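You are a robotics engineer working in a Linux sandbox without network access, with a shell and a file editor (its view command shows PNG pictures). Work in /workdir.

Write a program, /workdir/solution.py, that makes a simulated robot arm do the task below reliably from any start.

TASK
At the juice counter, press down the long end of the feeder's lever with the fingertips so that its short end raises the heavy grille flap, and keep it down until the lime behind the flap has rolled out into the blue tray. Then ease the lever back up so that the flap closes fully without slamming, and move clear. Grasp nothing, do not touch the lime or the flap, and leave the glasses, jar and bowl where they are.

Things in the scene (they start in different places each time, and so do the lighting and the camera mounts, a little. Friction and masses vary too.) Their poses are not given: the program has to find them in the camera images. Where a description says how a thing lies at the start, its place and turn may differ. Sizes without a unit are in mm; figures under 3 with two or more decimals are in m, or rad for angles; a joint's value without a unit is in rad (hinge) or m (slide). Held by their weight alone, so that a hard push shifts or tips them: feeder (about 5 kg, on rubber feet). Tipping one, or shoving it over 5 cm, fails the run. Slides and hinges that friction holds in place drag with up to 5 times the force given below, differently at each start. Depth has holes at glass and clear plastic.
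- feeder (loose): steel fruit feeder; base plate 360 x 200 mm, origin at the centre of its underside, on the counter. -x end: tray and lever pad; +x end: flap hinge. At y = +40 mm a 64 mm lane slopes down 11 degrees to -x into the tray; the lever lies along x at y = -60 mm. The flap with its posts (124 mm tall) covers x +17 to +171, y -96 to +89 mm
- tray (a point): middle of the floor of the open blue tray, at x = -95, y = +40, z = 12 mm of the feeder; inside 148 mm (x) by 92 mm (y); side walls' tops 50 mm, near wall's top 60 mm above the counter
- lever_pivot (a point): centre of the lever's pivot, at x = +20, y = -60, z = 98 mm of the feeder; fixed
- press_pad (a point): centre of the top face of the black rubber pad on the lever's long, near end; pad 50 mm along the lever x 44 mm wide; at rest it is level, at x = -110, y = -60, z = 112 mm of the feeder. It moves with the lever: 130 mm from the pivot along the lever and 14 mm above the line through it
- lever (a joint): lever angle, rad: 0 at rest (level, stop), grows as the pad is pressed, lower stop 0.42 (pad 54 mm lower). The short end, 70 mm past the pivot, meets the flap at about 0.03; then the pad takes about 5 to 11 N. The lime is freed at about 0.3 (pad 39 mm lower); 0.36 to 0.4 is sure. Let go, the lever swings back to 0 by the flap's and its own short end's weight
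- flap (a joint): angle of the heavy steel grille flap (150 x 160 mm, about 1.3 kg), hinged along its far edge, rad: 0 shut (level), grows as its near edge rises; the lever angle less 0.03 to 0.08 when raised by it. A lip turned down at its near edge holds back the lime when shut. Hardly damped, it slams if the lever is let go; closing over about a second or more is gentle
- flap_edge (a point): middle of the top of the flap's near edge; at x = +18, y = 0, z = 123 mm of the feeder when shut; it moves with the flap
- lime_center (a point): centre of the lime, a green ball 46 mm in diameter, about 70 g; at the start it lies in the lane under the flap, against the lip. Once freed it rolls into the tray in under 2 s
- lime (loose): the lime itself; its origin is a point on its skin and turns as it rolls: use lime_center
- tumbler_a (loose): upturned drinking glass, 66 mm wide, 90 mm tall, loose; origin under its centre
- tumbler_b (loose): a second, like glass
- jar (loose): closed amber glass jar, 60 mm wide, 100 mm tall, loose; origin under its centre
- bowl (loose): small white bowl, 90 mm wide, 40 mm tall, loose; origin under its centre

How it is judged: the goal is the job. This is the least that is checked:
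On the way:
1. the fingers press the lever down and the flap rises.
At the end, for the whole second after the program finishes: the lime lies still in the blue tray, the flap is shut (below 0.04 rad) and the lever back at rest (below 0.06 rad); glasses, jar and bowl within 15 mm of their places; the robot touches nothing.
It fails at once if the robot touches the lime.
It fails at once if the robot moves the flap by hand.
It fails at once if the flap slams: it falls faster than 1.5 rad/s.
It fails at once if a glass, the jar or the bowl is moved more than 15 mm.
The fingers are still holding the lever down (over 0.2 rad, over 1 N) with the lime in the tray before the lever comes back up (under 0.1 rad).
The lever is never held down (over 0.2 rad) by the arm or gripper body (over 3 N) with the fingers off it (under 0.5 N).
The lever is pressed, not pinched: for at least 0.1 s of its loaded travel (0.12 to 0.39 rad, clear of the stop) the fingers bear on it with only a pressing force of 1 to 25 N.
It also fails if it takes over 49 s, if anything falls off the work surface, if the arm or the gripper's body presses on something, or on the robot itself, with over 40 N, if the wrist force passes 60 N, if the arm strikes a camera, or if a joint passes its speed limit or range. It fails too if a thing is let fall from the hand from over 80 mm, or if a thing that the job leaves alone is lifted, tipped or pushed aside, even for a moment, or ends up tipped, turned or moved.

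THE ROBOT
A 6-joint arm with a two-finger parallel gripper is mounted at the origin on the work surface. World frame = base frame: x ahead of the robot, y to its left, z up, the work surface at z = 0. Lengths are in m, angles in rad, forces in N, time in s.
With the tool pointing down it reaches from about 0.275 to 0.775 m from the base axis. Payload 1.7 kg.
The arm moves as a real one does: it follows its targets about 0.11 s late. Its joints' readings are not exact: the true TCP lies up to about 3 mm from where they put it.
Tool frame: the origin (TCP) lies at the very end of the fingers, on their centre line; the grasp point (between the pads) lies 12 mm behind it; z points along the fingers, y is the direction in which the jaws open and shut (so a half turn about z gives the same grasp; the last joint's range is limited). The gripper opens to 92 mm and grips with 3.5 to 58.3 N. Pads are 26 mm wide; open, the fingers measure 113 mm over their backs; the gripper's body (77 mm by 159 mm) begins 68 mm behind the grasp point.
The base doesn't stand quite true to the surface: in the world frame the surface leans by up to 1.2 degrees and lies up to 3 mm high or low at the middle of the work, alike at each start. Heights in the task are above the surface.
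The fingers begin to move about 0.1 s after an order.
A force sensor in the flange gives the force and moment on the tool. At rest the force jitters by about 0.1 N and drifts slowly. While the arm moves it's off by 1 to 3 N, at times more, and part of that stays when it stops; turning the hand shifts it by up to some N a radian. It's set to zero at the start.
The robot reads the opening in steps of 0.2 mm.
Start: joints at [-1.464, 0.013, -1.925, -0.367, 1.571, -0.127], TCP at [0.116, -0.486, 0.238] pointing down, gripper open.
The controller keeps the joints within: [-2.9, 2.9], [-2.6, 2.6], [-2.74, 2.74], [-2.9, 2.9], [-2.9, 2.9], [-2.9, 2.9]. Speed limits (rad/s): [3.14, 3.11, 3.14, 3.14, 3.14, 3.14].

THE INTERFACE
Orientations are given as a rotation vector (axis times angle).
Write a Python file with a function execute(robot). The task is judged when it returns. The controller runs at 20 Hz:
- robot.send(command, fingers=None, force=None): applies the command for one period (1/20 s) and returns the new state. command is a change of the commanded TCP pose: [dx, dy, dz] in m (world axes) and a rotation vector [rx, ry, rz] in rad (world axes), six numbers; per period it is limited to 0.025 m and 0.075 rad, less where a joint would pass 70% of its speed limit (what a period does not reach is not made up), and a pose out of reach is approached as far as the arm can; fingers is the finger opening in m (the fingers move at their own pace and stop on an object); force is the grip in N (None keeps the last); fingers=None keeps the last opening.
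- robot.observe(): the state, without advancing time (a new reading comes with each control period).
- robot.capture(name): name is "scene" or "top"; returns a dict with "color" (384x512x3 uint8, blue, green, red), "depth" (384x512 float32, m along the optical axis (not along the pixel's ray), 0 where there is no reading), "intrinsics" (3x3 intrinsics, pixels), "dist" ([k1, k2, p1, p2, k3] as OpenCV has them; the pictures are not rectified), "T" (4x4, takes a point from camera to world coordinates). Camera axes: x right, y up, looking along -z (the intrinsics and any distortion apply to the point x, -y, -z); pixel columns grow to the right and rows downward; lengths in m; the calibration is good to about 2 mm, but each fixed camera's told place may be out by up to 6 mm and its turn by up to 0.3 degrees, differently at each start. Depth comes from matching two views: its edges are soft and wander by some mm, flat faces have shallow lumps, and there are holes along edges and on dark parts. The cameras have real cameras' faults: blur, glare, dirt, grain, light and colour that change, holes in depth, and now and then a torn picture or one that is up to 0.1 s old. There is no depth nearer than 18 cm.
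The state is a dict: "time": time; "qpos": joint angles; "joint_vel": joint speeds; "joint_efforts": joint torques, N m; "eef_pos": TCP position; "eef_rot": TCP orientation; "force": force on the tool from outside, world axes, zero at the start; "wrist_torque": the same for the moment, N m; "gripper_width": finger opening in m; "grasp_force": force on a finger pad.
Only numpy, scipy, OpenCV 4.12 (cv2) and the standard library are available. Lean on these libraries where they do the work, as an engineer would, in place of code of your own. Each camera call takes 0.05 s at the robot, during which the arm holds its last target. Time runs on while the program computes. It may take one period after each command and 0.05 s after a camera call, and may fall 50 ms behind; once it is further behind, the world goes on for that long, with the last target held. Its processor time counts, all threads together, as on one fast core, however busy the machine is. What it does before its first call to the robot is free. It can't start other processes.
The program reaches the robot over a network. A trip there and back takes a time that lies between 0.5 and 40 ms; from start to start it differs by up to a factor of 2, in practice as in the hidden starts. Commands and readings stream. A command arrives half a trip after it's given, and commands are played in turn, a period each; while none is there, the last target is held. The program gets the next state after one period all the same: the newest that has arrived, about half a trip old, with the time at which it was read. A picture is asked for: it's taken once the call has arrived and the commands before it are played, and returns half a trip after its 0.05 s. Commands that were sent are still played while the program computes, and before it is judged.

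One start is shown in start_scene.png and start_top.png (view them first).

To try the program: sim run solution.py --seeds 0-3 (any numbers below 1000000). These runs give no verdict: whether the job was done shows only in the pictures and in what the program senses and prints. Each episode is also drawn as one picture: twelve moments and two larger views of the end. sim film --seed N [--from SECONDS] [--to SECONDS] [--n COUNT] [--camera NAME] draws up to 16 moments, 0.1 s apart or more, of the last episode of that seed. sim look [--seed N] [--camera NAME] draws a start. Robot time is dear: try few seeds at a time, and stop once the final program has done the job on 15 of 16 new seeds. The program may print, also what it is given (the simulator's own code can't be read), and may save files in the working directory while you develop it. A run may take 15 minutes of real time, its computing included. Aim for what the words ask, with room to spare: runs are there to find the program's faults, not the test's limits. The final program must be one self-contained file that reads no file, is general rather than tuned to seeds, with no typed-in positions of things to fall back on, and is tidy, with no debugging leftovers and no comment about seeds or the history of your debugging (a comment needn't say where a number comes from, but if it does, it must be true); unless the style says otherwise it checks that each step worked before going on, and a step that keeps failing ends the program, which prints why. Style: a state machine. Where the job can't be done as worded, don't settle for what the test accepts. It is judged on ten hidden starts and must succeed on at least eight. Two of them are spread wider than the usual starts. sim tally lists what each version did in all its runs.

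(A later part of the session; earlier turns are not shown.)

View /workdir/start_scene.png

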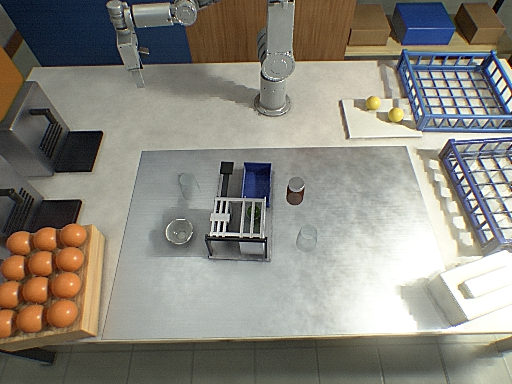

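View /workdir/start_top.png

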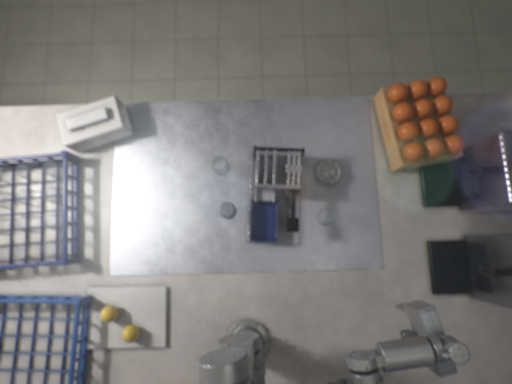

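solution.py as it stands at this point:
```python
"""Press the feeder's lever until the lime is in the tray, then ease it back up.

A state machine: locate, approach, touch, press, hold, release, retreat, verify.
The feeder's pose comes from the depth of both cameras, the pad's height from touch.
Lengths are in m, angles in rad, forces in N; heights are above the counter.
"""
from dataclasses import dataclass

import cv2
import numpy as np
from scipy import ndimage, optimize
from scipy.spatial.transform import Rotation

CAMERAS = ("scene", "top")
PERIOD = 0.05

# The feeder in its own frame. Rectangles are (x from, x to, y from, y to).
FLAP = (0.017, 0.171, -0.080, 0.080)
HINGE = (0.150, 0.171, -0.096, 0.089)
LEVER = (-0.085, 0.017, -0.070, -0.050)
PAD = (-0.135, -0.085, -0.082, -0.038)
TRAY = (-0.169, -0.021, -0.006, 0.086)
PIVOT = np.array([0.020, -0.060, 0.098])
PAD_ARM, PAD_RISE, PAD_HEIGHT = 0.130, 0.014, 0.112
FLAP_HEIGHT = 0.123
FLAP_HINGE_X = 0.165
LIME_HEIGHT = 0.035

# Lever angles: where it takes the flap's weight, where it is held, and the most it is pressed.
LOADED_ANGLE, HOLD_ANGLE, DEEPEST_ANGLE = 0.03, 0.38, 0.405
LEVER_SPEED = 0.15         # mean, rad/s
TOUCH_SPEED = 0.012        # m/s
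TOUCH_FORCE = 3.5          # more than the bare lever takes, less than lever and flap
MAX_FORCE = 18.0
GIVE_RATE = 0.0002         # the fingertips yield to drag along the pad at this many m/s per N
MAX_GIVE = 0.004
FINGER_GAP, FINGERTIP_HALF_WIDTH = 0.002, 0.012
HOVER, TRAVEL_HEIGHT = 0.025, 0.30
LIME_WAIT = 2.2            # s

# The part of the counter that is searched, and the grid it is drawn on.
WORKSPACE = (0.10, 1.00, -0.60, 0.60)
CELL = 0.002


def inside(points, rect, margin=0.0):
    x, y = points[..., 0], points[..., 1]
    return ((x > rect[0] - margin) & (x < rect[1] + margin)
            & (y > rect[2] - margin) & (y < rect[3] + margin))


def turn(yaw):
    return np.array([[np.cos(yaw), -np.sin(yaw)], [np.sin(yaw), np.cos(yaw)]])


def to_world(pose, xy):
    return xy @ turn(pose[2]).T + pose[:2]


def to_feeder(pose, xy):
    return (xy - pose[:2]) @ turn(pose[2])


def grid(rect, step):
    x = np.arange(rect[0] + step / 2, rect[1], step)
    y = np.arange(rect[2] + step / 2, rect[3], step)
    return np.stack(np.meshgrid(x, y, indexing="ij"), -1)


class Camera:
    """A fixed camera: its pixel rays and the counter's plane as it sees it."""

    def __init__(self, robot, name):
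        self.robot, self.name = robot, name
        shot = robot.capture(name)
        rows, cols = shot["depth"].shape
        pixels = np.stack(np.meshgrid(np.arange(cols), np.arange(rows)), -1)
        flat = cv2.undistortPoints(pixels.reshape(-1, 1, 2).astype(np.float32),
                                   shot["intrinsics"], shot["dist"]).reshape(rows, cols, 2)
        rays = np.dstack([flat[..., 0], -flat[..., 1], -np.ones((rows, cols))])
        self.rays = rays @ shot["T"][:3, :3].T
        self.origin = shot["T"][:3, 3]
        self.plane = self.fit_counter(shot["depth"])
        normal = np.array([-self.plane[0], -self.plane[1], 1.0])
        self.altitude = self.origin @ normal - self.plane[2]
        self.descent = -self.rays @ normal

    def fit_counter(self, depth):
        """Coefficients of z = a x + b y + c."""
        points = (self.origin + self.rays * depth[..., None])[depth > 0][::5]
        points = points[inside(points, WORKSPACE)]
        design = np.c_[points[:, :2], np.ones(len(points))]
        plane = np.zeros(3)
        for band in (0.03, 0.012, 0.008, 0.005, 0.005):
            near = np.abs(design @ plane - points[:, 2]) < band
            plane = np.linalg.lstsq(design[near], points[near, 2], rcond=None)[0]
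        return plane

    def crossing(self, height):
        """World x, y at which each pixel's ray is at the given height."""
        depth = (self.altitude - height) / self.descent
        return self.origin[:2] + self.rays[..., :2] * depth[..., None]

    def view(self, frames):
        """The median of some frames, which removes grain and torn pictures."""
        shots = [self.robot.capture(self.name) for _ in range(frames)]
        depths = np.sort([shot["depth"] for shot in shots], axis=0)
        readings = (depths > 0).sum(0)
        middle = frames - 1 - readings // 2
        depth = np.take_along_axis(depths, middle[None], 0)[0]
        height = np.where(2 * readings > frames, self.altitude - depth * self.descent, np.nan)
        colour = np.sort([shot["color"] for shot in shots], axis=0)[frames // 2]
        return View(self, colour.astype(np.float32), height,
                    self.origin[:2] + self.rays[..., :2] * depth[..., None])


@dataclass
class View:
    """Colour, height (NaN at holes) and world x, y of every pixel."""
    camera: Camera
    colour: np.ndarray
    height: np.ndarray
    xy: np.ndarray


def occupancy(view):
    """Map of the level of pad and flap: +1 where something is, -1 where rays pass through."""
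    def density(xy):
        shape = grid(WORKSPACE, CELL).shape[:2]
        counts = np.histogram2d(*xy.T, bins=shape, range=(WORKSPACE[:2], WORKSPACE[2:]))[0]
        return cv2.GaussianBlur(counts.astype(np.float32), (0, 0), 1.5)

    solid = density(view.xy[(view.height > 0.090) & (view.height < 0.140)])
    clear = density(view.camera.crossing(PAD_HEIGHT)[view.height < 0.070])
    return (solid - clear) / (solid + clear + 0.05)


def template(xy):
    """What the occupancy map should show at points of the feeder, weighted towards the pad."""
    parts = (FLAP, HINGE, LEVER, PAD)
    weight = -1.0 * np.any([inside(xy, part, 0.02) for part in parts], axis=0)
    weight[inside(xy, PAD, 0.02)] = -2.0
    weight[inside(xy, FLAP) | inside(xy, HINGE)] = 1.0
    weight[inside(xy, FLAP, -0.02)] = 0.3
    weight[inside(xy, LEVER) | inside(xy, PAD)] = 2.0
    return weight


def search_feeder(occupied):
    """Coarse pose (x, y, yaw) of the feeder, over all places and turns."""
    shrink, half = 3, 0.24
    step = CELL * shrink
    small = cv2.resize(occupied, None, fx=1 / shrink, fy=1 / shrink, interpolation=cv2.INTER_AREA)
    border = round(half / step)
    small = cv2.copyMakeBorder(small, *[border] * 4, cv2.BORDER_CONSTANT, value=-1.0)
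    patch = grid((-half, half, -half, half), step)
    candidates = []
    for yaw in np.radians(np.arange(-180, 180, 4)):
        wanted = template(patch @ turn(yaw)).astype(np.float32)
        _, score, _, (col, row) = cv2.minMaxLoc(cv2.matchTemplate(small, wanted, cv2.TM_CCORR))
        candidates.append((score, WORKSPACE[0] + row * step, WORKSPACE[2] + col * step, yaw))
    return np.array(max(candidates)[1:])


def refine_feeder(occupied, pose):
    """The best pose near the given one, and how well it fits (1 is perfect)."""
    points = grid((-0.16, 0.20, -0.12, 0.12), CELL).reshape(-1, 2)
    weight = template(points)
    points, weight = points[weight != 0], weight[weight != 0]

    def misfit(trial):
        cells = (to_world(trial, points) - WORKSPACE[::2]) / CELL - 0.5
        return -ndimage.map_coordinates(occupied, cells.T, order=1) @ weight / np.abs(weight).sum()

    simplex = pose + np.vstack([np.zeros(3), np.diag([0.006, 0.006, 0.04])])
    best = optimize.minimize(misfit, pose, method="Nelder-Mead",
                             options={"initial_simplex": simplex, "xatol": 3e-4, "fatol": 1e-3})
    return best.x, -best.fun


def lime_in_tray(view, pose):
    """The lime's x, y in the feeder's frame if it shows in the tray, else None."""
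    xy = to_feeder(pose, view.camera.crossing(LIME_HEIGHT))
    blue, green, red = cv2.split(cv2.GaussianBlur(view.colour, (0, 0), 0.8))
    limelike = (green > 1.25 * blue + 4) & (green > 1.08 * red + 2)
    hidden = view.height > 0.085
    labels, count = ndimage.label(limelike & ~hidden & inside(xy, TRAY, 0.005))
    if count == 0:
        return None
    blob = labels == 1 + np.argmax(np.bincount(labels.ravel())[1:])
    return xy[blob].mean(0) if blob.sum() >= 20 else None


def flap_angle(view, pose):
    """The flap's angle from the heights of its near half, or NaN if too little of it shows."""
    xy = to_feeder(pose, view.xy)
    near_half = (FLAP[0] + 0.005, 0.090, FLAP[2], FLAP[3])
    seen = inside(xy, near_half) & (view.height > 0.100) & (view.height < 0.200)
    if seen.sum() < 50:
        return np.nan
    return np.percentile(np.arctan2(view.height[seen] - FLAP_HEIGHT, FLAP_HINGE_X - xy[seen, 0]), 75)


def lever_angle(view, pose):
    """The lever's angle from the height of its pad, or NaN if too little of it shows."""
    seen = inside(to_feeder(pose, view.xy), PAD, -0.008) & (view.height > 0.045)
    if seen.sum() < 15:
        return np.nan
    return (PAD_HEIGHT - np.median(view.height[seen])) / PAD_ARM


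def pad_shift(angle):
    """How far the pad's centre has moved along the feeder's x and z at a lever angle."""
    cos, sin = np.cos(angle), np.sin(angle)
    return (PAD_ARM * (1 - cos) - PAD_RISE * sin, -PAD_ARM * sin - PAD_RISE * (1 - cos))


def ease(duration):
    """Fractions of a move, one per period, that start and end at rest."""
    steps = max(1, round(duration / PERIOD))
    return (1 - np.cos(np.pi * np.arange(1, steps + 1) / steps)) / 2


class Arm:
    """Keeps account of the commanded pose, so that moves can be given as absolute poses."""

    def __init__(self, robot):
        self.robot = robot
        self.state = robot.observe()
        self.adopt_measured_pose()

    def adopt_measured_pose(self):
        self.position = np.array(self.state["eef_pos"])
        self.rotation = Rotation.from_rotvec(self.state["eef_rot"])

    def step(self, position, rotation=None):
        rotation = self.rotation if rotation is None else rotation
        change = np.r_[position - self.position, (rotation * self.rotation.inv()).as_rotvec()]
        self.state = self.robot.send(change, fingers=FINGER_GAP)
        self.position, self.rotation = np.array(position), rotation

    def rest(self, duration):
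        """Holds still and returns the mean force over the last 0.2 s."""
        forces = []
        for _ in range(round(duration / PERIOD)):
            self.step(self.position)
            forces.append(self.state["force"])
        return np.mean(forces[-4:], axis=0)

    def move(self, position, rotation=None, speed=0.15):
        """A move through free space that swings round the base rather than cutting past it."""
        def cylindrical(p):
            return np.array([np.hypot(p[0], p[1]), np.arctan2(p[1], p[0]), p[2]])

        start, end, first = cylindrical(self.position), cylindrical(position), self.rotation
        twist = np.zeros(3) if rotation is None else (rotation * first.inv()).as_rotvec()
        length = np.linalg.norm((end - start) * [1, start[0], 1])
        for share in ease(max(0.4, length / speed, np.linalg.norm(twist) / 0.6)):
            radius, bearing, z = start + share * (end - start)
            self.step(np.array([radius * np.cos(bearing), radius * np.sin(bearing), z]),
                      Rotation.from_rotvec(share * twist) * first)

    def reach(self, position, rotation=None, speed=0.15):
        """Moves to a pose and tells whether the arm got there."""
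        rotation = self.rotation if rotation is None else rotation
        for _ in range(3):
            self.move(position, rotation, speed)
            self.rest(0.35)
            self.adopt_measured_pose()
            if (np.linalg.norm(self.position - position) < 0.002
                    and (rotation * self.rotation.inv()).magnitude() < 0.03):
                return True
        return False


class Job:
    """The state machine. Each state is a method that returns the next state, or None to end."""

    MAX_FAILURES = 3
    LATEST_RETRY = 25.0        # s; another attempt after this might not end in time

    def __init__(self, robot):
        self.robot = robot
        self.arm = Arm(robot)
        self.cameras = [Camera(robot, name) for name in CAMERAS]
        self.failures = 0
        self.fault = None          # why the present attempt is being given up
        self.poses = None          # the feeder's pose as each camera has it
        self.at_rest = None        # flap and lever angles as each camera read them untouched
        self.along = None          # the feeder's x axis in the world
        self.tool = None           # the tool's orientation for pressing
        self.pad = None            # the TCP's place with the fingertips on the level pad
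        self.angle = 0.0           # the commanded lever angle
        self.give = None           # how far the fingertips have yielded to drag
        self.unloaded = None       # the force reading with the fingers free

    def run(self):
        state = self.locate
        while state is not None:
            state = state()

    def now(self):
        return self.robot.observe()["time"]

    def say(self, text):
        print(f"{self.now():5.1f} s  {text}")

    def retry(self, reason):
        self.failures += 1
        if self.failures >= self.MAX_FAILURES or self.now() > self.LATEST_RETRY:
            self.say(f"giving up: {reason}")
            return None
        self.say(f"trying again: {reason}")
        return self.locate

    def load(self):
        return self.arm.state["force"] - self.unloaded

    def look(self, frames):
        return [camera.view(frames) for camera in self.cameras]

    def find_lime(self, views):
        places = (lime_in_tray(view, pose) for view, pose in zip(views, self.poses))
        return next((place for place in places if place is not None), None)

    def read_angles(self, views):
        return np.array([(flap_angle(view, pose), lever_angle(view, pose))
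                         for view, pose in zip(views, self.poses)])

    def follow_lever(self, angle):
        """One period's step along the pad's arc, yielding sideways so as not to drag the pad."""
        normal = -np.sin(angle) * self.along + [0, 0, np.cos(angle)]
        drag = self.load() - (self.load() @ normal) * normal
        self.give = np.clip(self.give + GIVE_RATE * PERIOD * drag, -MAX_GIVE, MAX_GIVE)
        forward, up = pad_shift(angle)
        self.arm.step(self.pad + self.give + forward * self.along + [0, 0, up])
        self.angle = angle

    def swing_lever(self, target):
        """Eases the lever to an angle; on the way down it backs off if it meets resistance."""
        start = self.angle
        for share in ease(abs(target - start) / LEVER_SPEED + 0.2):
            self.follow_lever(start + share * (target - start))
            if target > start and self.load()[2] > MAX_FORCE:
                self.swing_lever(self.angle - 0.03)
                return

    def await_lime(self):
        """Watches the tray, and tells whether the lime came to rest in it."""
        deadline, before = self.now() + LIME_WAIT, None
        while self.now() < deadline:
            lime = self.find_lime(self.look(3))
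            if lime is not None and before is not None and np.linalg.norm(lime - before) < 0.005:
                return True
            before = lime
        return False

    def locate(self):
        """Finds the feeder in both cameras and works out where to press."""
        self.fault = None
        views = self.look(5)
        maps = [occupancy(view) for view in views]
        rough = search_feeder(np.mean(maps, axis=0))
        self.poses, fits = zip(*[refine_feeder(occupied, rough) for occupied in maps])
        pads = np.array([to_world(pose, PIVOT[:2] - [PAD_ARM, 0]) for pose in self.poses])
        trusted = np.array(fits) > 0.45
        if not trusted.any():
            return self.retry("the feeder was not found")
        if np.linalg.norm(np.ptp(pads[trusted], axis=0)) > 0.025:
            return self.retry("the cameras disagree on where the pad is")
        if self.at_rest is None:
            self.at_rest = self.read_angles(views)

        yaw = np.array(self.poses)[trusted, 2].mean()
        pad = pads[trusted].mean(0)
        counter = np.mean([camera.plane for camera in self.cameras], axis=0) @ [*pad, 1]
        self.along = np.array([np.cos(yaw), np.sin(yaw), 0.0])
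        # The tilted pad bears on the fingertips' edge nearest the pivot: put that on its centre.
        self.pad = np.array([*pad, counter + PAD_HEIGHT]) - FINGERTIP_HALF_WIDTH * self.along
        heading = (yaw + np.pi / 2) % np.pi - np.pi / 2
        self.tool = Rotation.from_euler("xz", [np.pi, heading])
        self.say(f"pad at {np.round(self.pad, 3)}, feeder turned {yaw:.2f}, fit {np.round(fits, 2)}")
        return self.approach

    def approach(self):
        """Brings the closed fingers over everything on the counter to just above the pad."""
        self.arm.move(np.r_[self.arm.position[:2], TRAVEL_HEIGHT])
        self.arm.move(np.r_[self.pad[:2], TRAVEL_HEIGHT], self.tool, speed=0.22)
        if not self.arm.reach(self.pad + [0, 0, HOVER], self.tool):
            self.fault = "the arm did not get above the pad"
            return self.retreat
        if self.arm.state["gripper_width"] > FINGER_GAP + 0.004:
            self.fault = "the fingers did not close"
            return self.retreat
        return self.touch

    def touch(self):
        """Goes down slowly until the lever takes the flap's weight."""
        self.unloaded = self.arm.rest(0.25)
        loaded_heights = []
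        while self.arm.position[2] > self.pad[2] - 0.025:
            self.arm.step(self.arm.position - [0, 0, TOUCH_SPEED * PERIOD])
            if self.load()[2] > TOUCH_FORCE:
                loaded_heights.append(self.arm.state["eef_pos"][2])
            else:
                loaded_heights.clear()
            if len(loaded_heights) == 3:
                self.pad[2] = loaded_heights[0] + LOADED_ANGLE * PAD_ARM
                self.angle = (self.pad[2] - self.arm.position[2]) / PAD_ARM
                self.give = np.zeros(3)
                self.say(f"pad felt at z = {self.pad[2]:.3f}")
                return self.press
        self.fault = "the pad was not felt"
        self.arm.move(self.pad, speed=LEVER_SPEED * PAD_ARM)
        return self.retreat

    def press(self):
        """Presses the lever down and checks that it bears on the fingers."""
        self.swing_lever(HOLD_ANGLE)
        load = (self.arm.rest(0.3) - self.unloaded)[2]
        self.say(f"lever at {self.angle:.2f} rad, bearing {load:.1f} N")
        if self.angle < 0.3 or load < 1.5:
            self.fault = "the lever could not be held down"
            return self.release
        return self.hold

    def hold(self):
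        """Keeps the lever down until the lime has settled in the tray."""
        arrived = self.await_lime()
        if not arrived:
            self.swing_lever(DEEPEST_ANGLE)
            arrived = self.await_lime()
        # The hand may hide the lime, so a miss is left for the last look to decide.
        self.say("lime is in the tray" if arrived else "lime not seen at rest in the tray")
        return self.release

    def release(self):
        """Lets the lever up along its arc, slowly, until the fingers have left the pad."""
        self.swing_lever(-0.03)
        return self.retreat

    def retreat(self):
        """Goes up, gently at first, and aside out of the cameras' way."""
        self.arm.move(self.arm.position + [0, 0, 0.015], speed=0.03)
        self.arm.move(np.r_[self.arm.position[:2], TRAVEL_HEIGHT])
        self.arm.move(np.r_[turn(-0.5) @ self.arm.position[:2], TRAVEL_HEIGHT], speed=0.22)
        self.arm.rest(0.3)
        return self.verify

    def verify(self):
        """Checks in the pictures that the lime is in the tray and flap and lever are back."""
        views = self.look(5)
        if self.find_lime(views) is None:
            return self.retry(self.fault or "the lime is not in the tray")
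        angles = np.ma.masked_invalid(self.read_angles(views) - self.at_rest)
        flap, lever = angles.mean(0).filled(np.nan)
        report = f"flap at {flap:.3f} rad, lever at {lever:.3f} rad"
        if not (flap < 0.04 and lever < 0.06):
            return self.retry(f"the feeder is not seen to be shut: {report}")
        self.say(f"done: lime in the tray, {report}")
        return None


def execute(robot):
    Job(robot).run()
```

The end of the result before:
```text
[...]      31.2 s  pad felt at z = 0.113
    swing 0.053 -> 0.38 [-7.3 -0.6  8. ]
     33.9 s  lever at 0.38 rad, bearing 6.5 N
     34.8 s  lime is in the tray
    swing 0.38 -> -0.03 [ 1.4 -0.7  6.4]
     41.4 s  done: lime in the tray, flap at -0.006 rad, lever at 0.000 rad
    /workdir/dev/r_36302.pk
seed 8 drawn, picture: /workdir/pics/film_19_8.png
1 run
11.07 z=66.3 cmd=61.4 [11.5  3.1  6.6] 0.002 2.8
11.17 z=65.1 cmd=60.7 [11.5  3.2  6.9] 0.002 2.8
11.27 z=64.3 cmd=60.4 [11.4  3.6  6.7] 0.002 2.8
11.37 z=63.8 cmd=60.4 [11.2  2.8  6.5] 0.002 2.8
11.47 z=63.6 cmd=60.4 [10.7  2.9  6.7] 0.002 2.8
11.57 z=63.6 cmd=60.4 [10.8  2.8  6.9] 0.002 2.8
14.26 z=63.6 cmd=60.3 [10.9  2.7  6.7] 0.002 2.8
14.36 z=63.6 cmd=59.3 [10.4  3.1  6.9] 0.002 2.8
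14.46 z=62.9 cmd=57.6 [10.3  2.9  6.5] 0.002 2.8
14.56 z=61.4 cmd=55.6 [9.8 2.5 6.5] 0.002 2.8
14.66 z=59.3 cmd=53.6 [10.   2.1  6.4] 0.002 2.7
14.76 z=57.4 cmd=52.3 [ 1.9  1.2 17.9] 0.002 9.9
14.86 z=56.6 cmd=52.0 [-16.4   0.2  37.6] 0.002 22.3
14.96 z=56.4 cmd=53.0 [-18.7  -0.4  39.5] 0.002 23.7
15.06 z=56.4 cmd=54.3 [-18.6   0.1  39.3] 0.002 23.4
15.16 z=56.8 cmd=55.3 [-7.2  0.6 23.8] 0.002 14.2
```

```bash
cd /workdir; python3 - <<'E'
s=open('solution.py').read()
def rep(a,b):
    global s
    assert s.count(a)==1,a
    s=s.replace(a,b)
rep("""where it takes the flap's weight, where it is held, and the most it is pressed.
LOADED_ANGLE, HOLD_ANGLE, DEEPEST_ANGLE = 0.03, 0.38, 0.405""","""where it takes the flap's weight, and where it is held, short of its stop.
LOADED_ANGLE, HOLD_ANGLE = 0.03, 0.375""")
rep("""        if not arrived:
            self.swing_lever(DEEPEST_ANGLE)
            arrived = self.await_lime()
""","")
rep("LIME_WAIT = 2.2 ","LIME_WAIT = 4.0 ")
rep("self.swing_lever(self.angle - 0.03)","self.follow_lever(self.angle - 0.03)")
open('solution.py','w').write(s)
E
sim run solution.py --seeds 100-107; cat solution.py | sed -n '1,55p;165,460p'
```

```text
seed 100: ran (21.17 s, 0.3 s of it while the program computed)
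  peaks (forces smoothed over 0.04 s; joint_speed as a share of its limit): {'wrist_N': 14.46, 'joint_speed': 0.29}
  printed:
      1.2 s  pad at [0.429 0.067 0.116], feeder turned -0.47, fit [0.64 0.65]
      9.6 s  pad felt at z = 0.113
     12.3 s  lever at 0.38 rad, bearing 8.5 N
     13.3 s  lime is in the tray
     19.9 s  done: lime in the tray, flap at -0.001 rad, lever at 0.005 rad
seed 101: ran (19.71 s, 0.18 s of it while the program computed)
  peaks (forces smoothed over 0.04 s; joint_speed as a share of its limit): {'wrist_N': 15.37, 'joint_speed': 0.25}
  printed:
      1.1 s  pad at [ 0.504 -0.112  0.111], feeder turned 0.09, fit [0.66 0.63]
      8.1 s  pad felt at z = 0.114
     10.8 s  lever at 0.38 rad, bearing 8.5 N
     11.7 s  lime is in the tray
     18.4 s  done: lime in the tray, flap at -0.001 rad, lever at -0.002 rad
seed 102: ran (20.03 s, 0.21 s of it while the program computed)
  peaks (forces smoothed over 0.04 s; joint_speed as a share of its limit): {'wrist_N': 13.6, 'joint_speed': 0.29}
  printed:
      1.0 s  pad at [0.432 0.006 0.111], feeder turned -0.21, fit [0.64 0.64]
      8.7 s  pad felt at z = 0.114
     11.4 s  lever at 0.38 rad, bearing 8.6 N
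     12.2 s  lime is in the tray
     18.7 s  done: lime in the tray, flap at -0.004 rad, lever at 0.003 rad
seed 103: ran (19.56 s, 0.19 s of it while the program computed)
  peaks (forces smoothed over 0.04 s; joint_speed as a share of its limit): {'wrist_N': 10.43, 'joint_speed': 0.26}
  printed:
      1.0 s  pad at [ 0.401 -0.289  0.112], feeder turned 0.35, fit [0.64 0.63]
      8.2 s  pad felt at z = 0.116
     10.9 s  lever at 0.38 rad, bearing 6.3 N
     11.7 s  lime is in the tray
     18.2 s  done: lime in the tray, flap at 0.005 rad, lever at -0.000 rad
seed 104: ran (20.07 s, 0.25 s of it while the program computed)
  peaks (forces smoothed over 0.04 s; joint_speed as a share of its limit): {'wrist_N': 14.58, 'joint_speed': 0.3}
  printed:
      1.1 s  pad at [0.404 0.044 0.11 ], feeder turned -0.38, fit [0.63 0.66]
      8.8 s  pad felt at z = 0.114
     11.5 s  lever at 0.38 rad, bearing 8.3 N
     12.4 s  lime is in the tray
     18.8 s  done: lime in the tray, flap at 0.000 rad, lever at 0.006 rad
seed 105: ran (20.62 s, 0.2 s of it while the program computed)
  peaks (forces smoothed over 0.04 s; joint_speed as a share of its limit): {'wrist_N': 12.46, 'joint_speed': 0.3}
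  printed:
      1.1 s  pad at [0.414 0.043 0.113], feeder turned 0.00, fit [0.65 0.63]
      9.2 s  pad felt at z = 0.114
     11.9 s  lever at 0.38 rad, bearing 7.8 N
     12.8 s  lime is in the tray
     19.3 s  done: lime in the tray, flap at 0.001 rad, lever at 0.000 rad
seed 106: ran (19.45 s, 0.18 s of it while the program computed)
  peaks (forces smoothed over 0.04 s; joint_speed as a share of its limit): {'wrist_N': 10.34, 'joint_speed': 0.27}
  printed:
      1.0 s  pad at [ 0.417 -0.229  0.118], feeder turned -0.05, fit [0.66 0.62]
      8.0 s  pad felt at z = 0.116
     10.7 s  lever at 0.38 rad, bearing 6.2 N
     11.6 s  lime is in the tray
     18.1 s  done: lime in the tray, flap at 0.002 rad, lever at -0.001 rad
seed 107: ran (19.74 s, 0.08 s of it while the program computed)
  peaks (forces smoothed over 0.04 s; joint_speed as a share of its limit): {'wrist_N': 13.42, 'joint_speed': 0.28}
  printed:
      1.0 s  pad at [ 0.414 -0.205  0.115], feeder turned 0.22, fit [0.65 0.63]
      8.2 s  pad felt at z = 0.116
     10.9 s  lever at 0.38 rad, bearing 8.4 N
     11.8 s  lime is in the tray
     18.4 s  done: lime in the tray, flap at -0.000 rad, lever at -0.005 rad
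seed 100 drawn, picture: /workdir/pics/film_27_100.png
seed 101 drawn, picture: /workdir/pics/film_27_101.png
seed 102 drawn, picture: /workdir/pics/film_27_102.png
seed 103 drawn, picture: /workdir/pics/film_27_103.png
seed 104 drawn, picture: /workdir/pics/film_27_104.png
seed 105 drawn, picture: /workdir/pics/film_27_105.png
seed 106 drawn, picture: /workdir/pics/film_27_106.png
seed 107 drawn, picture: /workdir/pics/film_27_107.png
8 run
"""Press the feeder's lever until the lime is in the tray, then ease it back up.

A state machine: locate, approach, touch, press, hold, release, retreat, verify.
The feeder's pose comes from the depth of both cameras, the pad's height from touch.
Lengths are in m, angles in rad, forces in N; heights are above the counter.
"""
from dataclasses import dataclass

import cv2
import numpy as np
from scipy import ndimage, optimize
from scipy.spatial.transform import Rotation

CAMERAS = ("scene", "top")
PERIOD = 0.05

# The feeder in its own frame. Rectangles are (x from, x to, y from, y to).
FLAP = (0.017, 0.171, -0.080, 0.080)
HINGE = (0.150, 0.171, -0.096, 0.089)
LEVER = (-0.085, 0.017, -0.070, -0.050)
PAD = (-0.135, -0.085, -0.082, -0.038)
TRAY = (-0.169, -0.021, -0.006, 0.086)
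PIVOT = np.array([0.020, -0.060, 0.098])
PAD_ARM, PAD_RISE, PAD_HEIGHT = 0.130, 0.014, 0.112
FLAP_HEIGHT = 0.123
FLAP_HINGE_X = 0.165
LIME_HEIGHT = 0.035

# Lever angles: where it takes the flap's weight, and where it is held, short of its stop.
LOADED_ANGLE, HOLD_ANGLE = 0.03, 0.375
LEVER_SPEED = 0.15         # mean, rad/s
TOUCH_SPEED = 0.012        # m/s
TOUCH_FORCE = 3.5          # more than the bare lever takes, less than lever and flap
MAX_FORCE = 18.0
GIVE_RATE = 0.0002         # the fingertips yield to drag along the pad at this many m/s per N
MAX_GIVE = 0.004
FINGER_GAP, FINGERTIP_HALF_WIDTH = 0.002, 0.012
HOVER, TRAVEL_HEIGHT = 0.025, 0.30
LIME_WAIT = 4.0            # s

# The part of the counter that is searched, and the grid it is drawn on.
WORKSPACE = (0.10, 1.00, -0.60, 0.60)
CELL = 0.002


def inside(points, rect, margin=0.0):
    x, y = points[..., 0], points[..., 1]
    return ((x > rect[0] - margin) & (x < rect[1] + margin)
            & (y > rect[2] - margin) & (y < rect[3] + margin))


def turn(yaw):
    return np.array([[np.cos(yaw), -np.sin(yaw)], [np.sin(yaw), np.cos(yaw)]])


def refine_feeder(occupied, pose):
    """The best pose near the given one, and how well it fits (1 is perfect)."""
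    points = grid((-0.16, 0.20, -0.12, 0.12), CELL).reshape(-1, 2)
    weight = template(points)
    points, weight = points[weight != 0], weight[weight != 0]

    def misfit(trial):
        cells = (to_world(trial, points) - WORKSPACE[::2]) / CELL - 0.5
        return -ndimage.map_coordinates(occupied, cells.T, order=1) @ weight / np.abs(weight).sum()

    simplex = pose + np.vstack([np.zeros(3), np.diag([0.006, 0.006, 0.04])])
    best = optimize.minimize(misfit, pose, method="Nelder-Mead",
                             options={"initial_simplex": simplex, "xatol": 3e-4, "fatol": 1e-3})
    return best.x, -best.fun


def lime_in_tray(view, pose):
    """The lime's x, y in the feeder's frame if it shows in the tray, else None."""
    xy = to_feeder(pose, view.camera.crossing(LIME_HEIGHT))
    blue, green, red = cv2.split(cv2.GaussianBlur(view.colour, (0, 0), 0.8))
    limelike = (green > 1.25 * blue + 4) & (green > 1.08 * red + 2)
    hidden = view.height > 0.085
    labels, count = ndimage.label(limelike & ~hidden & inside(xy, TRAY, 0.005))
    if count == 0:
        return None
    blob = labels == 1 + np.argmax(np.bincount(labels.ravel())[1:])
    return xy[blob].mean(0) if blob.sum() >= 20 else None


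def flap_angle(view, pose):
    """The flap's angle from the heights of its near half, or NaN if too little of it shows."""
    xy = to_feeder(pose, view.xy)
    near_half = (FLAP[0] + 0.005, 0.090, FLAP[2], FLAP[3])
    seen = inside(xy, near_half) & (view.height > 0.100) & (view.height < 0.200)
    if seen.sum() < 50:
        return np.nan
    return np.percentile(np.arctan2(view.height[seen] - FLAP_HEIGHT, FLAP_HINGE_X - xy[seen, 0]), 75)


def lever_angle(view, pose):
    """The lever's angle from the height of its pad, or NaN if too little of it shows."""
    seen = inside(to_feeder(pose, view.xy), PAD, -0.008) & (view.height > 0.045)
    if seen.sum() < 15:
        return np.nan
    return (PAD_HEIGHT - np.median(view.height[seen])) / PAD_ARM


def pad_shift(angle):
    """How far the pad's centre has moved along the feeder's x and z at a lever angle."""
    cos, sin = np.cos(angle), np.sin(angle)
    return (PAD_ARM * (1 - cos) - PAD_RISE * sin, -PAD_ARM * sin - PAD_RISE * (1 - cos))


def ease(duration):
    """Fractions of a move, one per period, that start and end at rest."""
    steps = max(1, round(duration / PERIOD))
    return (1 - np.cos(np.pi * np.arange(1, steps + 1) / steps)) / 2


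class Arm:
    """Keeps account of the commanded pose, so that moves can be given as absolute poses."""

    def __init__(self, robot):
        self.robot = robot
        self.state = robot.observe()
        self.adopt_measured_pose()

    def adopt_measured_pose(self):
        self.position = np.array(self.state["eef_pos"])
        self.rotation = Rotation.from_rotvec(self.state["eef_rot"])

    def step(self, position, rotation=None):
        rotation = self.rotation if rotation is None else rotation
        change = np.r_[position - self.position, (rotation * self.rotation.inv()).as_rotvec()]
        self.state = self.robot.send(change, fingers=FINGER_GAP)
        self.position, self.rotation = np.array(position), rotation

    def rest(self, duration):
        """Holds still and returns the mean force over the last 0.2 s."""
        forces = []
        for _ in range(round(duration / PERIOD)):
            self.step(self.position)
            forces.append(self.state["force"])
        return np.mean(forces[-4:], axis=0)

    def move(self, position, rotation=None, speed=0.15):
        """A move through free space that swings round the base rather than cutting past it."""
        def cylindrical(p):
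            return np.array([np.hypot(p[0], p[1]), np.arctan2(p[1], p[0]), p[2]])

        start, end, first = cylindrical(self.position), cylindrical(position), self.rotation
        twist = np.zeros(3) if rotation is None else (rotation * first.inv()).as_rotvec()
        length = np.linalg.norm((end - start) * [1, start[0], 1])
        for share in ease(max(0.4, length / speed, np.linalg.norm(twist) / 0.6)):
            radius, bearing, z = start + share * (end - start)
            self.step(np.array([radius * np.cos(bearing), radius * np.sin(bearing), z]),
                      Rotation.from_rotvec(share * twist) * first)

    def reach(self, position, rotation=None, speed=0.15):
        """Moves to a pose and tells whether the arm got there."""
        rotation = self.rotation if rotation is None else rotation
        for _ in range(3):
            self.move(position, rotation, speed)
            self.rest(0.35)
            self.adopt_measured_pose()
            if (np.linalg.norm(self.position - position) < 0.002
                    and (rotation * self.rotation.inv()).magnitude() < 0.03):
                return True
        return False


class Job:
    """The state machine. Each state is a method that returns the next state, or None to end."""

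    MAX_FAILURES = 3
    LATEST_RETRY = 25.0        # s; another attempt after this might not end in time

    def __init__(self, robot):
        self.robot = robot
        self.arm = Arm(robot)
        self.cameras = [Camera(robot, name) for name in CAMERAS]
        self.failures = 0
        self.fault = None          # why the present attempt is being given up
        self.poses = None          # the feeder's pose as each camera has it
        self.at_rest = None        # flap and lever angles as each camera read them untouched
        self.along = None          # the feeder's x axis in the world
        self.tool = None           # the tool's orientation for pressing
        self.pad = None            # the TCP's place with the fingertips on the level pad
        self.angle = 0.0           # the commanded lever angle
        self.give = None           # how far the fingertips have yielded to drag
        self.unloaded = None       # the force reading with the fingers free

    def run(self):
        state = self.locate
        while state is not None:
            state = state()

    def now(self):
        return self.robot.observe()["time"]

    def say(self, text):
        print(f"{self.now():5.1f} s  {text}")

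    def retry(self, reason):
        self.failures += 1
        if self.failures >= self.MAX_FAILURES or self.now() > self.LATEST_RETRY:
            self.say(f"giving up: {reason}")
            return None
        self.say(f"trying again: {reason}")
        return self.locate

    def load(self):
        return self.arm.state["force"] - self.unloaded

    def look(self, frames):
        return [camera.view(frames) for camera in self.cameras]

    def find_lime(self, views):
        places = (lime_in_tray(view, pose) for view, pose in zip(views, self.poses))
        return next((place for place in places if place is not None), None)

    def read_angles(self, views):
        return np.array([(flap_angle(view, pose), lever_angle(view, pose))
                         for view, pose in zip(views, self.poses)])

    def follow_lever(self, angle):
        """One period's step along the pad's arc, yielding sideways so as not to drag the pad."""
        normal = -np.sin(angle) * self.along + [0, 0, np.cos(angle)]
        drag = self.load() - (self.load() @ normal) * normal
        self.give = np.clip(self.give + GIVE_RATE * PERIOD * drag, -MAX_GIVE, MAX_GIVE)
        forward, up = pad_shift(angle)
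        self.arm.step(self.pad + self.give + forward * self.along + [0, 0, up])
        self.angle = angle

    def swing_lever(self, target):
        """Eases the lever to an angle; on the way down it backs off if it meets resistance."""
        start = self.angle
        for share in ease(abs(target - start) / LEVER_SPEED + 0.2):
            self.follow_lever(start + share * (target - start))
            if target > start and self.load()[2] > MAX_FORCE:
                self.follow_lever(self.angle - 0.03)
                return

    def await_lime(self):
        """Watches the tray, and tells whether the lime came to rest in it."""
        deadline, before = self.now() + LIME_WAIT, None
        while self.now() < deadline:
            lime = self.find_lime(self.look(3))
            if lime is not None and before is not None and np.linalg.norm(lime - before) < 0.005:
                return True
            before = lime
        return False

    def locate(self):
        """Finds the feeder in both cameras and works out where to press."""
        self.fault = None
        views = self.look(5)
        maps = [occupancy(view) for view in views]
        rough = search_feeder(np.mean(maps, axis=0))
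        self.poses, fits = zip(*[refine_feeder(occupied, rough) for occupied in maps])
        pads = np.array([to_world(pose, PIVOT[:2] - [PAD_ARM, 0]) for pose in self.poses])
        trusted = np.array(fits) > 0.45
        if not trusted.any():
            return self.retry("the feeder was not found")
        if np.linalg.norm(np.ptp(pads[trusted], axis=0)) > 0.025:
            return self.retry("the cameras disagree on where the pad is")
        if self.at_rest is None:
            self.at_rest = self.read_angles(views)

        yaw = np.array(self.poses)[trusted, 2].mean()
        pad = pads[trusted].mean(0)
        counter = np.mean([camera.plane for camera in self.cameras], axis=0) @ [*pad, 1]
        self.along = np.array([np.cos(yaw), np.sin(yaw), 0.0])
        # The tilted pad bears on the fingertips' edge nearest the pivot: put that on its centre.
        self.pad = np.array([*pad, counter + PAD_HEIGHT]) - FINGERTIP_HALF_WIDTH * self.along
        heading = (yaw + np.pi / 2) % np.pi - np.pi / 2
        self.tool = Rotation.from_euler("xz", [np.pi, heading])
        self.say(f"pad at {np.round(self.pad, 3)}, feeder turned {yaw:.2f}, fit {np.round(fits, 2)}")
        return self.approach

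    def approach(self):
        """Brings the closed fingers over everything on the counter to just above the pad."""
        self.arm.move(np.r_[self.arm.position[:2], TRAVEL_HEIGHT])
        self.arm.move(np.r_[self.pad[:2], TRAVEL_HEIGHT], self.tool, speed=0.22)
        if not self.arm.reach(self.pad + [0, 0, HOVER], self.tool):
            self.fault = "the arm did not get above the pad"
            return self.retreat
        if self.arm.state["gripper_width"] > FINGER_GAP + 0.004:
            self.fault = "the fingers did not close"
            return self.retreat
        return self.touch

    def touch(self):
        """Goes down slowly until the lever takes the flap's weight."""
        self.unloaded = self.arm.rest(0.25)
        loaded_heights = []
        while self.arm.position[2] > self.pad[2] - 0.025:
            self.arm.step(self.arm.position - [0, 0, TOUCH_SPEED * PERIOD])
            if self.load()[2] > TOUCH_FORCE:
                loaded_heights.append(self.arm.state["eef_pos"][2])
            else:
                loaded_heights.clear()
            if len(loaded_heights) == 3:
                self.pad[2] = loaded_heights[0] + LOADED_ANGLE * PAD_ARM
                self.angle = (self.pad[2] - self.arm.position[2]) / PAD_ARM
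                self.give = np.zeros(3)
                self.say(f"pad felt at z = {self.pad[2]:.3f}")
                return self.press
        self.fault = "the pad was not felt"
        self.arm.move(self.pad, speed=LEVER_SPEED * PAD_ARM)
        return self.retreat

    def press(self):
        """Presses the lever down and checks that it bears on the fingers."""
        self.swing_lever(HOLD_ANGLE)
        load = (self.arm.rest(0.3) - self.unloaded)[2]
        self.say(f"lever at {self.angle:.2f} rad, bearing {load:.1f} N")
        if self.angle < 0.3 or load < 1.5:
            self.fault = "the lever could not be held down"
            return self.release
        return self.hold

    def hold(self):
        """Keeps the lever down until the lime has settled in the tray."""
        arrived = self.await_lime()
        # The hand may hide the lime, so a miss is left for the last look to decide.
        self.say("lime is in the tray" if arrived else "lime not seen at rest in the tray")
        return self.release

    def release(self):
        """Lets the lever up along its arc, slowly, until the fingers have left the pad."""
        self.swing_lever(-0.03)
        return self.retreat

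    def retreat(self):
        """Goes up, gently at first, and aside out of the cameras' way."""
        self.arm.move(self.arm.position + [0, 0, 0.015], speed=0.03)
        self.arm.move(np.r_[self.arm.position[:2], TRAVEL_HEIGHT])
        self.arm.move(np.r_[turn(-0.5) @ self.arm.position[:2], TRAVEL_HEIGHT], speed=0.22)
        self.arm.rest(0.3)
        return self.verify

    def verify(self):
        """Checks in the pictures that the lime is in the tray and flap and lever are back."""
        views = self.look(5)
        if self.find_lime(views) is None:
            return self.retry(self.fault or "the lime is not in the tray")
        angles = np.ma.masked_invalid(self.read_angles(views) - self.at_rest)
        flap, lever = angles.mean(0).filled(np.nan)
        report = f"flap at {flap:.3f} rad, lever at {lever:.3f} rad"
        if not (flap < 0.04 and lever < 0.06):
            return self.retry(f"the feeder is not seen to be shut: {report}")
        self.say(f"done: lime in the tray, {report}")
        return None
```

View /workdir/pics/film_27_103.png

```bash
cd /workdir; cat > dev/c.py <<'E'
import sys; sys.path.insert(0,'.')
import pickle,glob
from solution import *
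class R:
    def __init__(s,c): s.c=c; s.i=0
    def capture(s,n): s.i+=1; return s.c[s.i%len(s.c)]
for f in sorted(glob.glob('dev/g*.pkl'))[:4]:
    d=pickle.load(open(f,'rb'))
    for n in CAMERAS:
        v=Camera(R(d[n]),n).view(3); m=(v.height>.2)&(v.xy[...,0]>.24)&(v.xy[...,1]<0)
        r=np.linalg.norm(v.xy[m],axis=1); print(n,m.sum(),np.percentile(r,[0.2,2]).round(3),np.percentile(v.xy[m][:,1],99.8).round(3),np.percentile(v.height[m],[50,99]).round(3))
E
python3 dev/c.py
```

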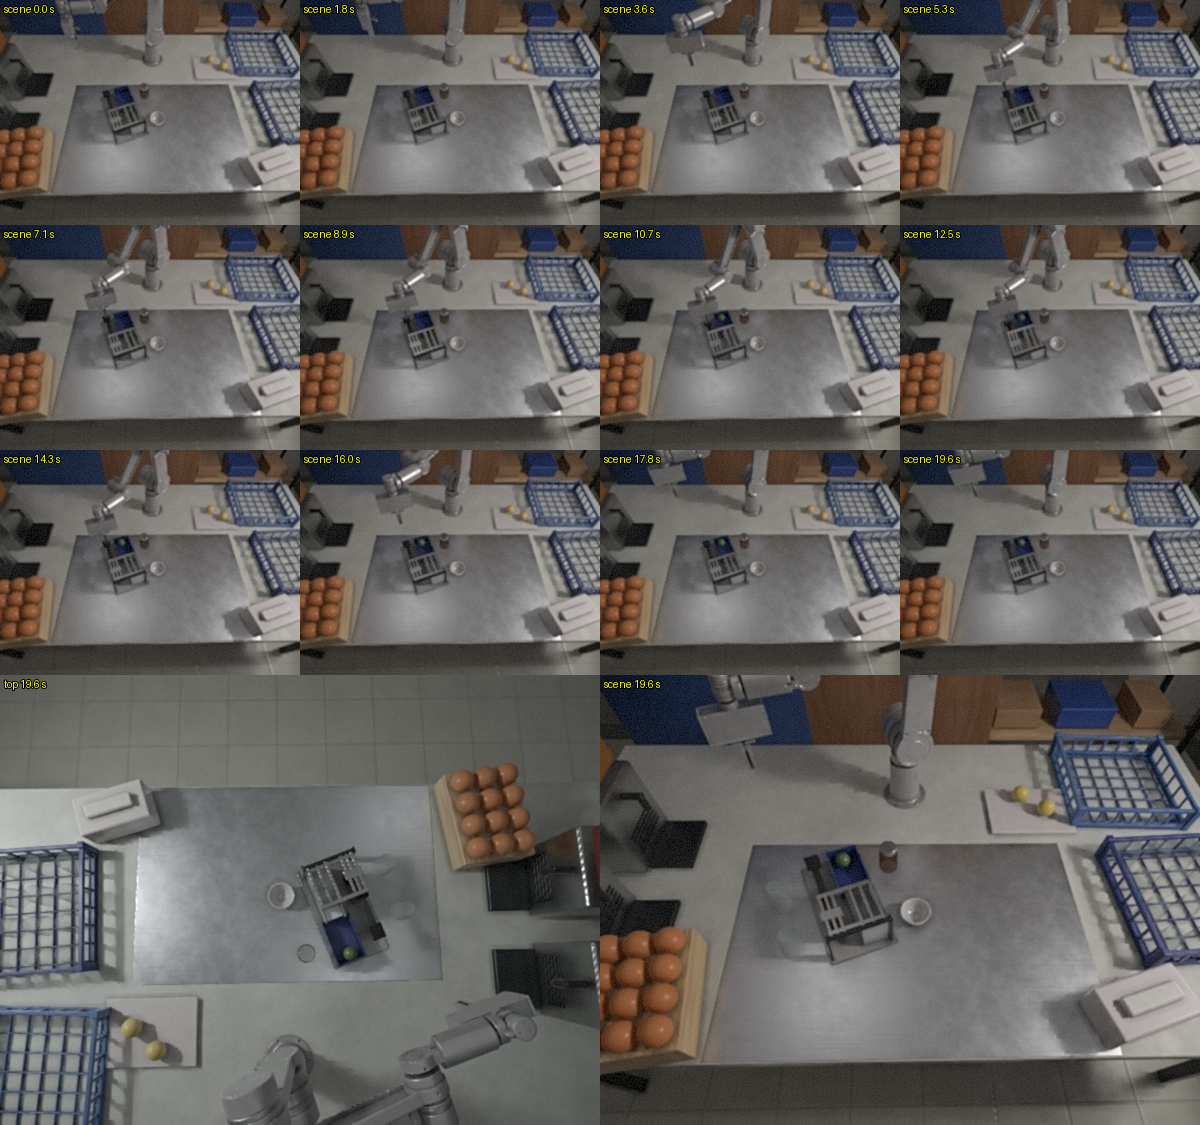

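```text
scene 1559 [0.821 0.828] -0.777 [0.232 0.261]
top 2670 [0.808 0.825] -0.766 [0.243 0.262]
scene 1356 [0.823 0.83 ] -0.779 [0.231 0.262]
top 2147 [0.811 0.82 ] -0.772 [0.234 0.262]
scene 1729 [0.826 0.835] -0.779 [0.229 0.263]
top 2758 [0.818 0.838] -0.779 [0.246 0.265]
scene 1658 [0.815 0.823] -0.773 [0.231 0.261]
top 2559 [0.812 0.825] -0.773 [0.242 0.264]
```

```bash
cd /workdir; sim run solution.py --seeds 108-115 | grep -v drawn; sim tally; python3 - <<'E'
import cv2,glob,numpy as np,re
t=[]
for s in range(100,116):
    im=cv2.imread(sorted(glob.glob(f'pics/film_*_{s}.png'))[-1])[675+140:675+380,600+120:600+520].copy()
    cv2.putText(im,str(s),(4,18),0,.6,(0,255,255),2); t.append(im)
cv2.imwrite('dev/ends.png',np.vstack([np.hstack(t[i:i+4]) for i in range(0,16,4)]))
E
```

View /workdir/dev/ends.png

```text
seed 108: ran (20.93 s, 0.17 s of it while the program computed)
  peaks (forces smoothed over 0.04 s; joint_speed as a share of its limit): {'wrist_N': 12.5, 'joint_speed': 0.29}
  printed:
      1.1 s  pad at [0.438 0.076 0.115], feeder turned -0.16, fit [0.63 0.65]
      9.4 s  pad felt at z = 0.113
     12.1 s  lever at 0.38 rad, bearing 8.2 N
     13.0 s  lime is in the tray
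     19.6 s  done: lime in the tray, flap at -0.002 rad, lever at -0.002 rad
seed 109: ran (20.77 s, 0.16 s of it while the program computed)
  peaks (forces smoothed over 0.04 s; joint_speed as a share of its limit): {'wrist_N': 13.88, 'joint_speed': 0.29}
  printed:
      1.1 s  pad at [0.41  0.167 0.105], feeder turned -0.17, fit [0.64 0.65]
      9.2 s  pad felt at z = 0.112
     11.9 s  lever at 0.38 rad, bearing 8.3 N
     12.9 s  lime is in the tray
     19.5 s  done: lime in the tray, flap at 0.002 rad, lever at 0.000 rad
seed 110: ran (19.52 s, 0.18 s of it while the program computed)
  peaks (forces smoothed over 0.04 s; joint_speed as a share of its limit): {'wrist_N': 11.79, 'joint_speed': 0.26}
  printed:
      1.0 s  pad at [ 0.478 -0.092  0.111], feeder turned -0.02, fit [0.65 0.61]
      8.1 s  pad felt at z = 0.114
     10.8 s  lever at 0.38 rad, bearing 7.3 N
     11.6 s  lime is in the tray
     18.2 s  done: lime in the tray, flap at -0.001 rad, lever at 0.004 rad
seed 111: ran (19.46 s, 0.16 s of it while the program computed)
  peaks (forces smoothed over 0.04 s; joint_speed as a share of its limit): {'wrist_N': 13.58, 'joint_speed': 0.27}
  printed:
      0.9 s  pad at [ 0.388 -0.278  0.116], feeder turned 0.14, fit [0.62 0.61]
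      8.1 s  pad felt at z = 0.116
     10.8 s  lever at 0.38 rad, bearing 7.9 N
     11.6 s  lime is in the tray
     18.1 s  done: lime in the tray, flap at 0.001 rad, lever at 0.001 rad
seed 112: ran (20.82 s, 0.23 s of it while the program computed)
  peaks (forces smoothed over 0.04 s; joint_speed as a share of its limit): {'wrist_N': 11.4, 'joint_speed': 0.29}
  printed:
      1.1 s  pad at [0.423 0.116 0.11 ], feeder turned -0.49, fit [0.63 0.66]
      9.3 s  pad felt at z = 0.113
     12.0 s  lever at 0.38 rad, bearing 6.8 N
     12.9 s  lime is in the tray
     19.5 s  done: lime in the tray, flap at 0.002 rad, lever at 0.004 rad
seed 113: ran (19.9 s, 0.17 s of it while the program computed)
  peaks (forces smoothed over 0.04 s; joint_speed as a share of its limit): {'wrist_N': 11.67, 'joint_speed': 0.27}
  printed:
      1.1 s  pad at [ 0.438 -0.148  0.116], feeder turned 0.10, fit [0.65 0.62]
      8.3 s  pad felt at z = 0.115
     11.0 s  lever at 0.38 rad, bearing 7.2 N
     12.0 s  lime is in the tray
     18.6 s  done: lime in the tray, flap at -0.001 rad, lever at -0.009 rad
seed 114: ran (20.21 s, 0.23 s of it while the program computed)
  peaks (forces smoothed over 0.04 s; joint_speed as a share of its limit): {'wrist_N': 11.36, 'joint_speed': 0.24}
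  printed:
      1.1 s  pad at [ 0.472 -0.29   0.118], feeder turned 0.19, fit [0.64 0.63]
      8.6 s  pad felt at z = 0.115
     11.3 s  lever at 0.38 rad, bearing 7.2 N
     12.1 s  lime is in the tray
     18.9 s  done: lime in the tray, flap at 0.003 rad, lever at 0.002 rad
seed 115: ran (20.16 s, 0.24 s of it while the program computed)
  peaks (forces smoothed over 0.04 s; joint_speed as a share of its limit): {'wrist_N': 13.95, 'joint_speed': 0.29}
  printed:
      1.1 s  pad at [ 0.427 -0.02   0.112], feeder turned 0.31, fit [0.67 0.64]
      8.7 s  pad felt at z = 0.114
     11.4 s  lever at 0.38 rad, bearing 8.4 N
     12.3 s  lime is in the tray
     18.9 s  done: lime in the tray, flap at -0.001 rad, lever at -0.003 rad
8 run
version 1, dev/grab.py: 10 runs, on seeds 0-9; peak wrist force 0 N, highest fall 0 mm, largest shift of a thing to be left alone 0 mm
version 2, dev/rec.py: 2 runs, on seeds 0-1; peak wrist force 17 N, highest fall 40 mm, largest shift of a thing to be left alone 0 mm
version 3, dev/rec.py: 2 runs, on seeds 2-3; peak wrist force 15 N, highest fall 48 mm, largest shift of a thing to be left alone 0 mm
version 4, dev/rec.py: 4 runs, on seeds 4-7; peak wrist force 14 N, highest fall 43 mm, largest shift of a thing to be left alone 0 mm
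version 5, dev/fault.py: 1 runs, on seeds 8; peak wrist force 48 N, highest fall 35 mm, largest shift of a thing to be left alone 0 mm
version 6, solution.py as it stands: 16 runs, on seeds 100-115; peak wrist force 15 N, highest fall 48 mm, largest shift of a thing to be left alone 0 mm
```

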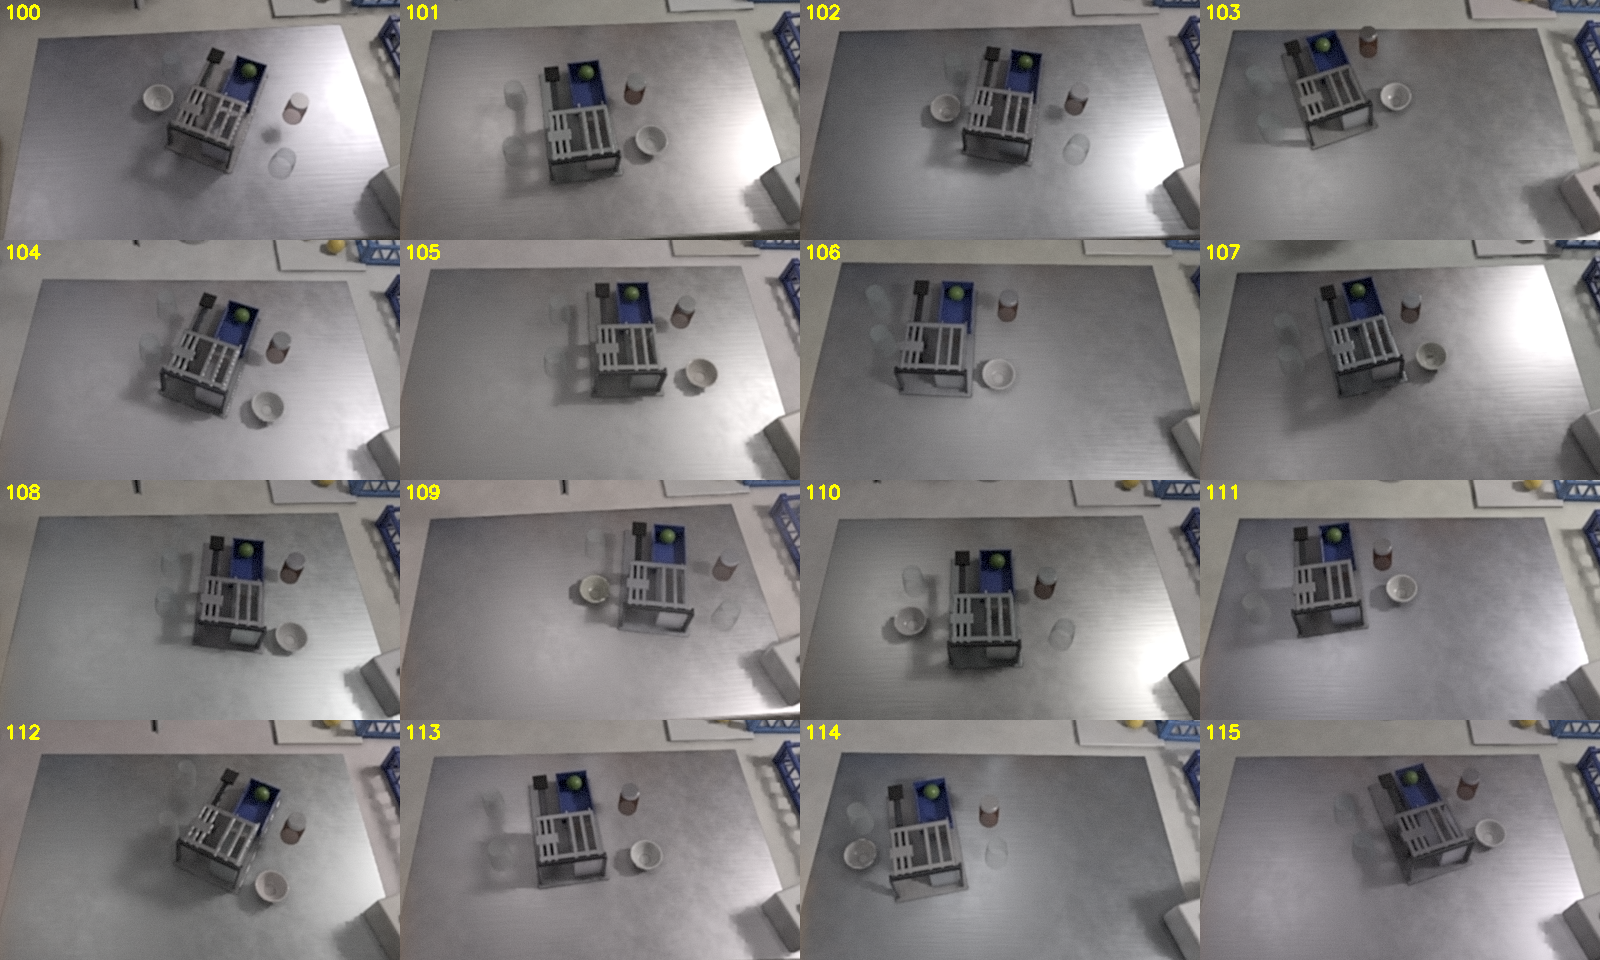

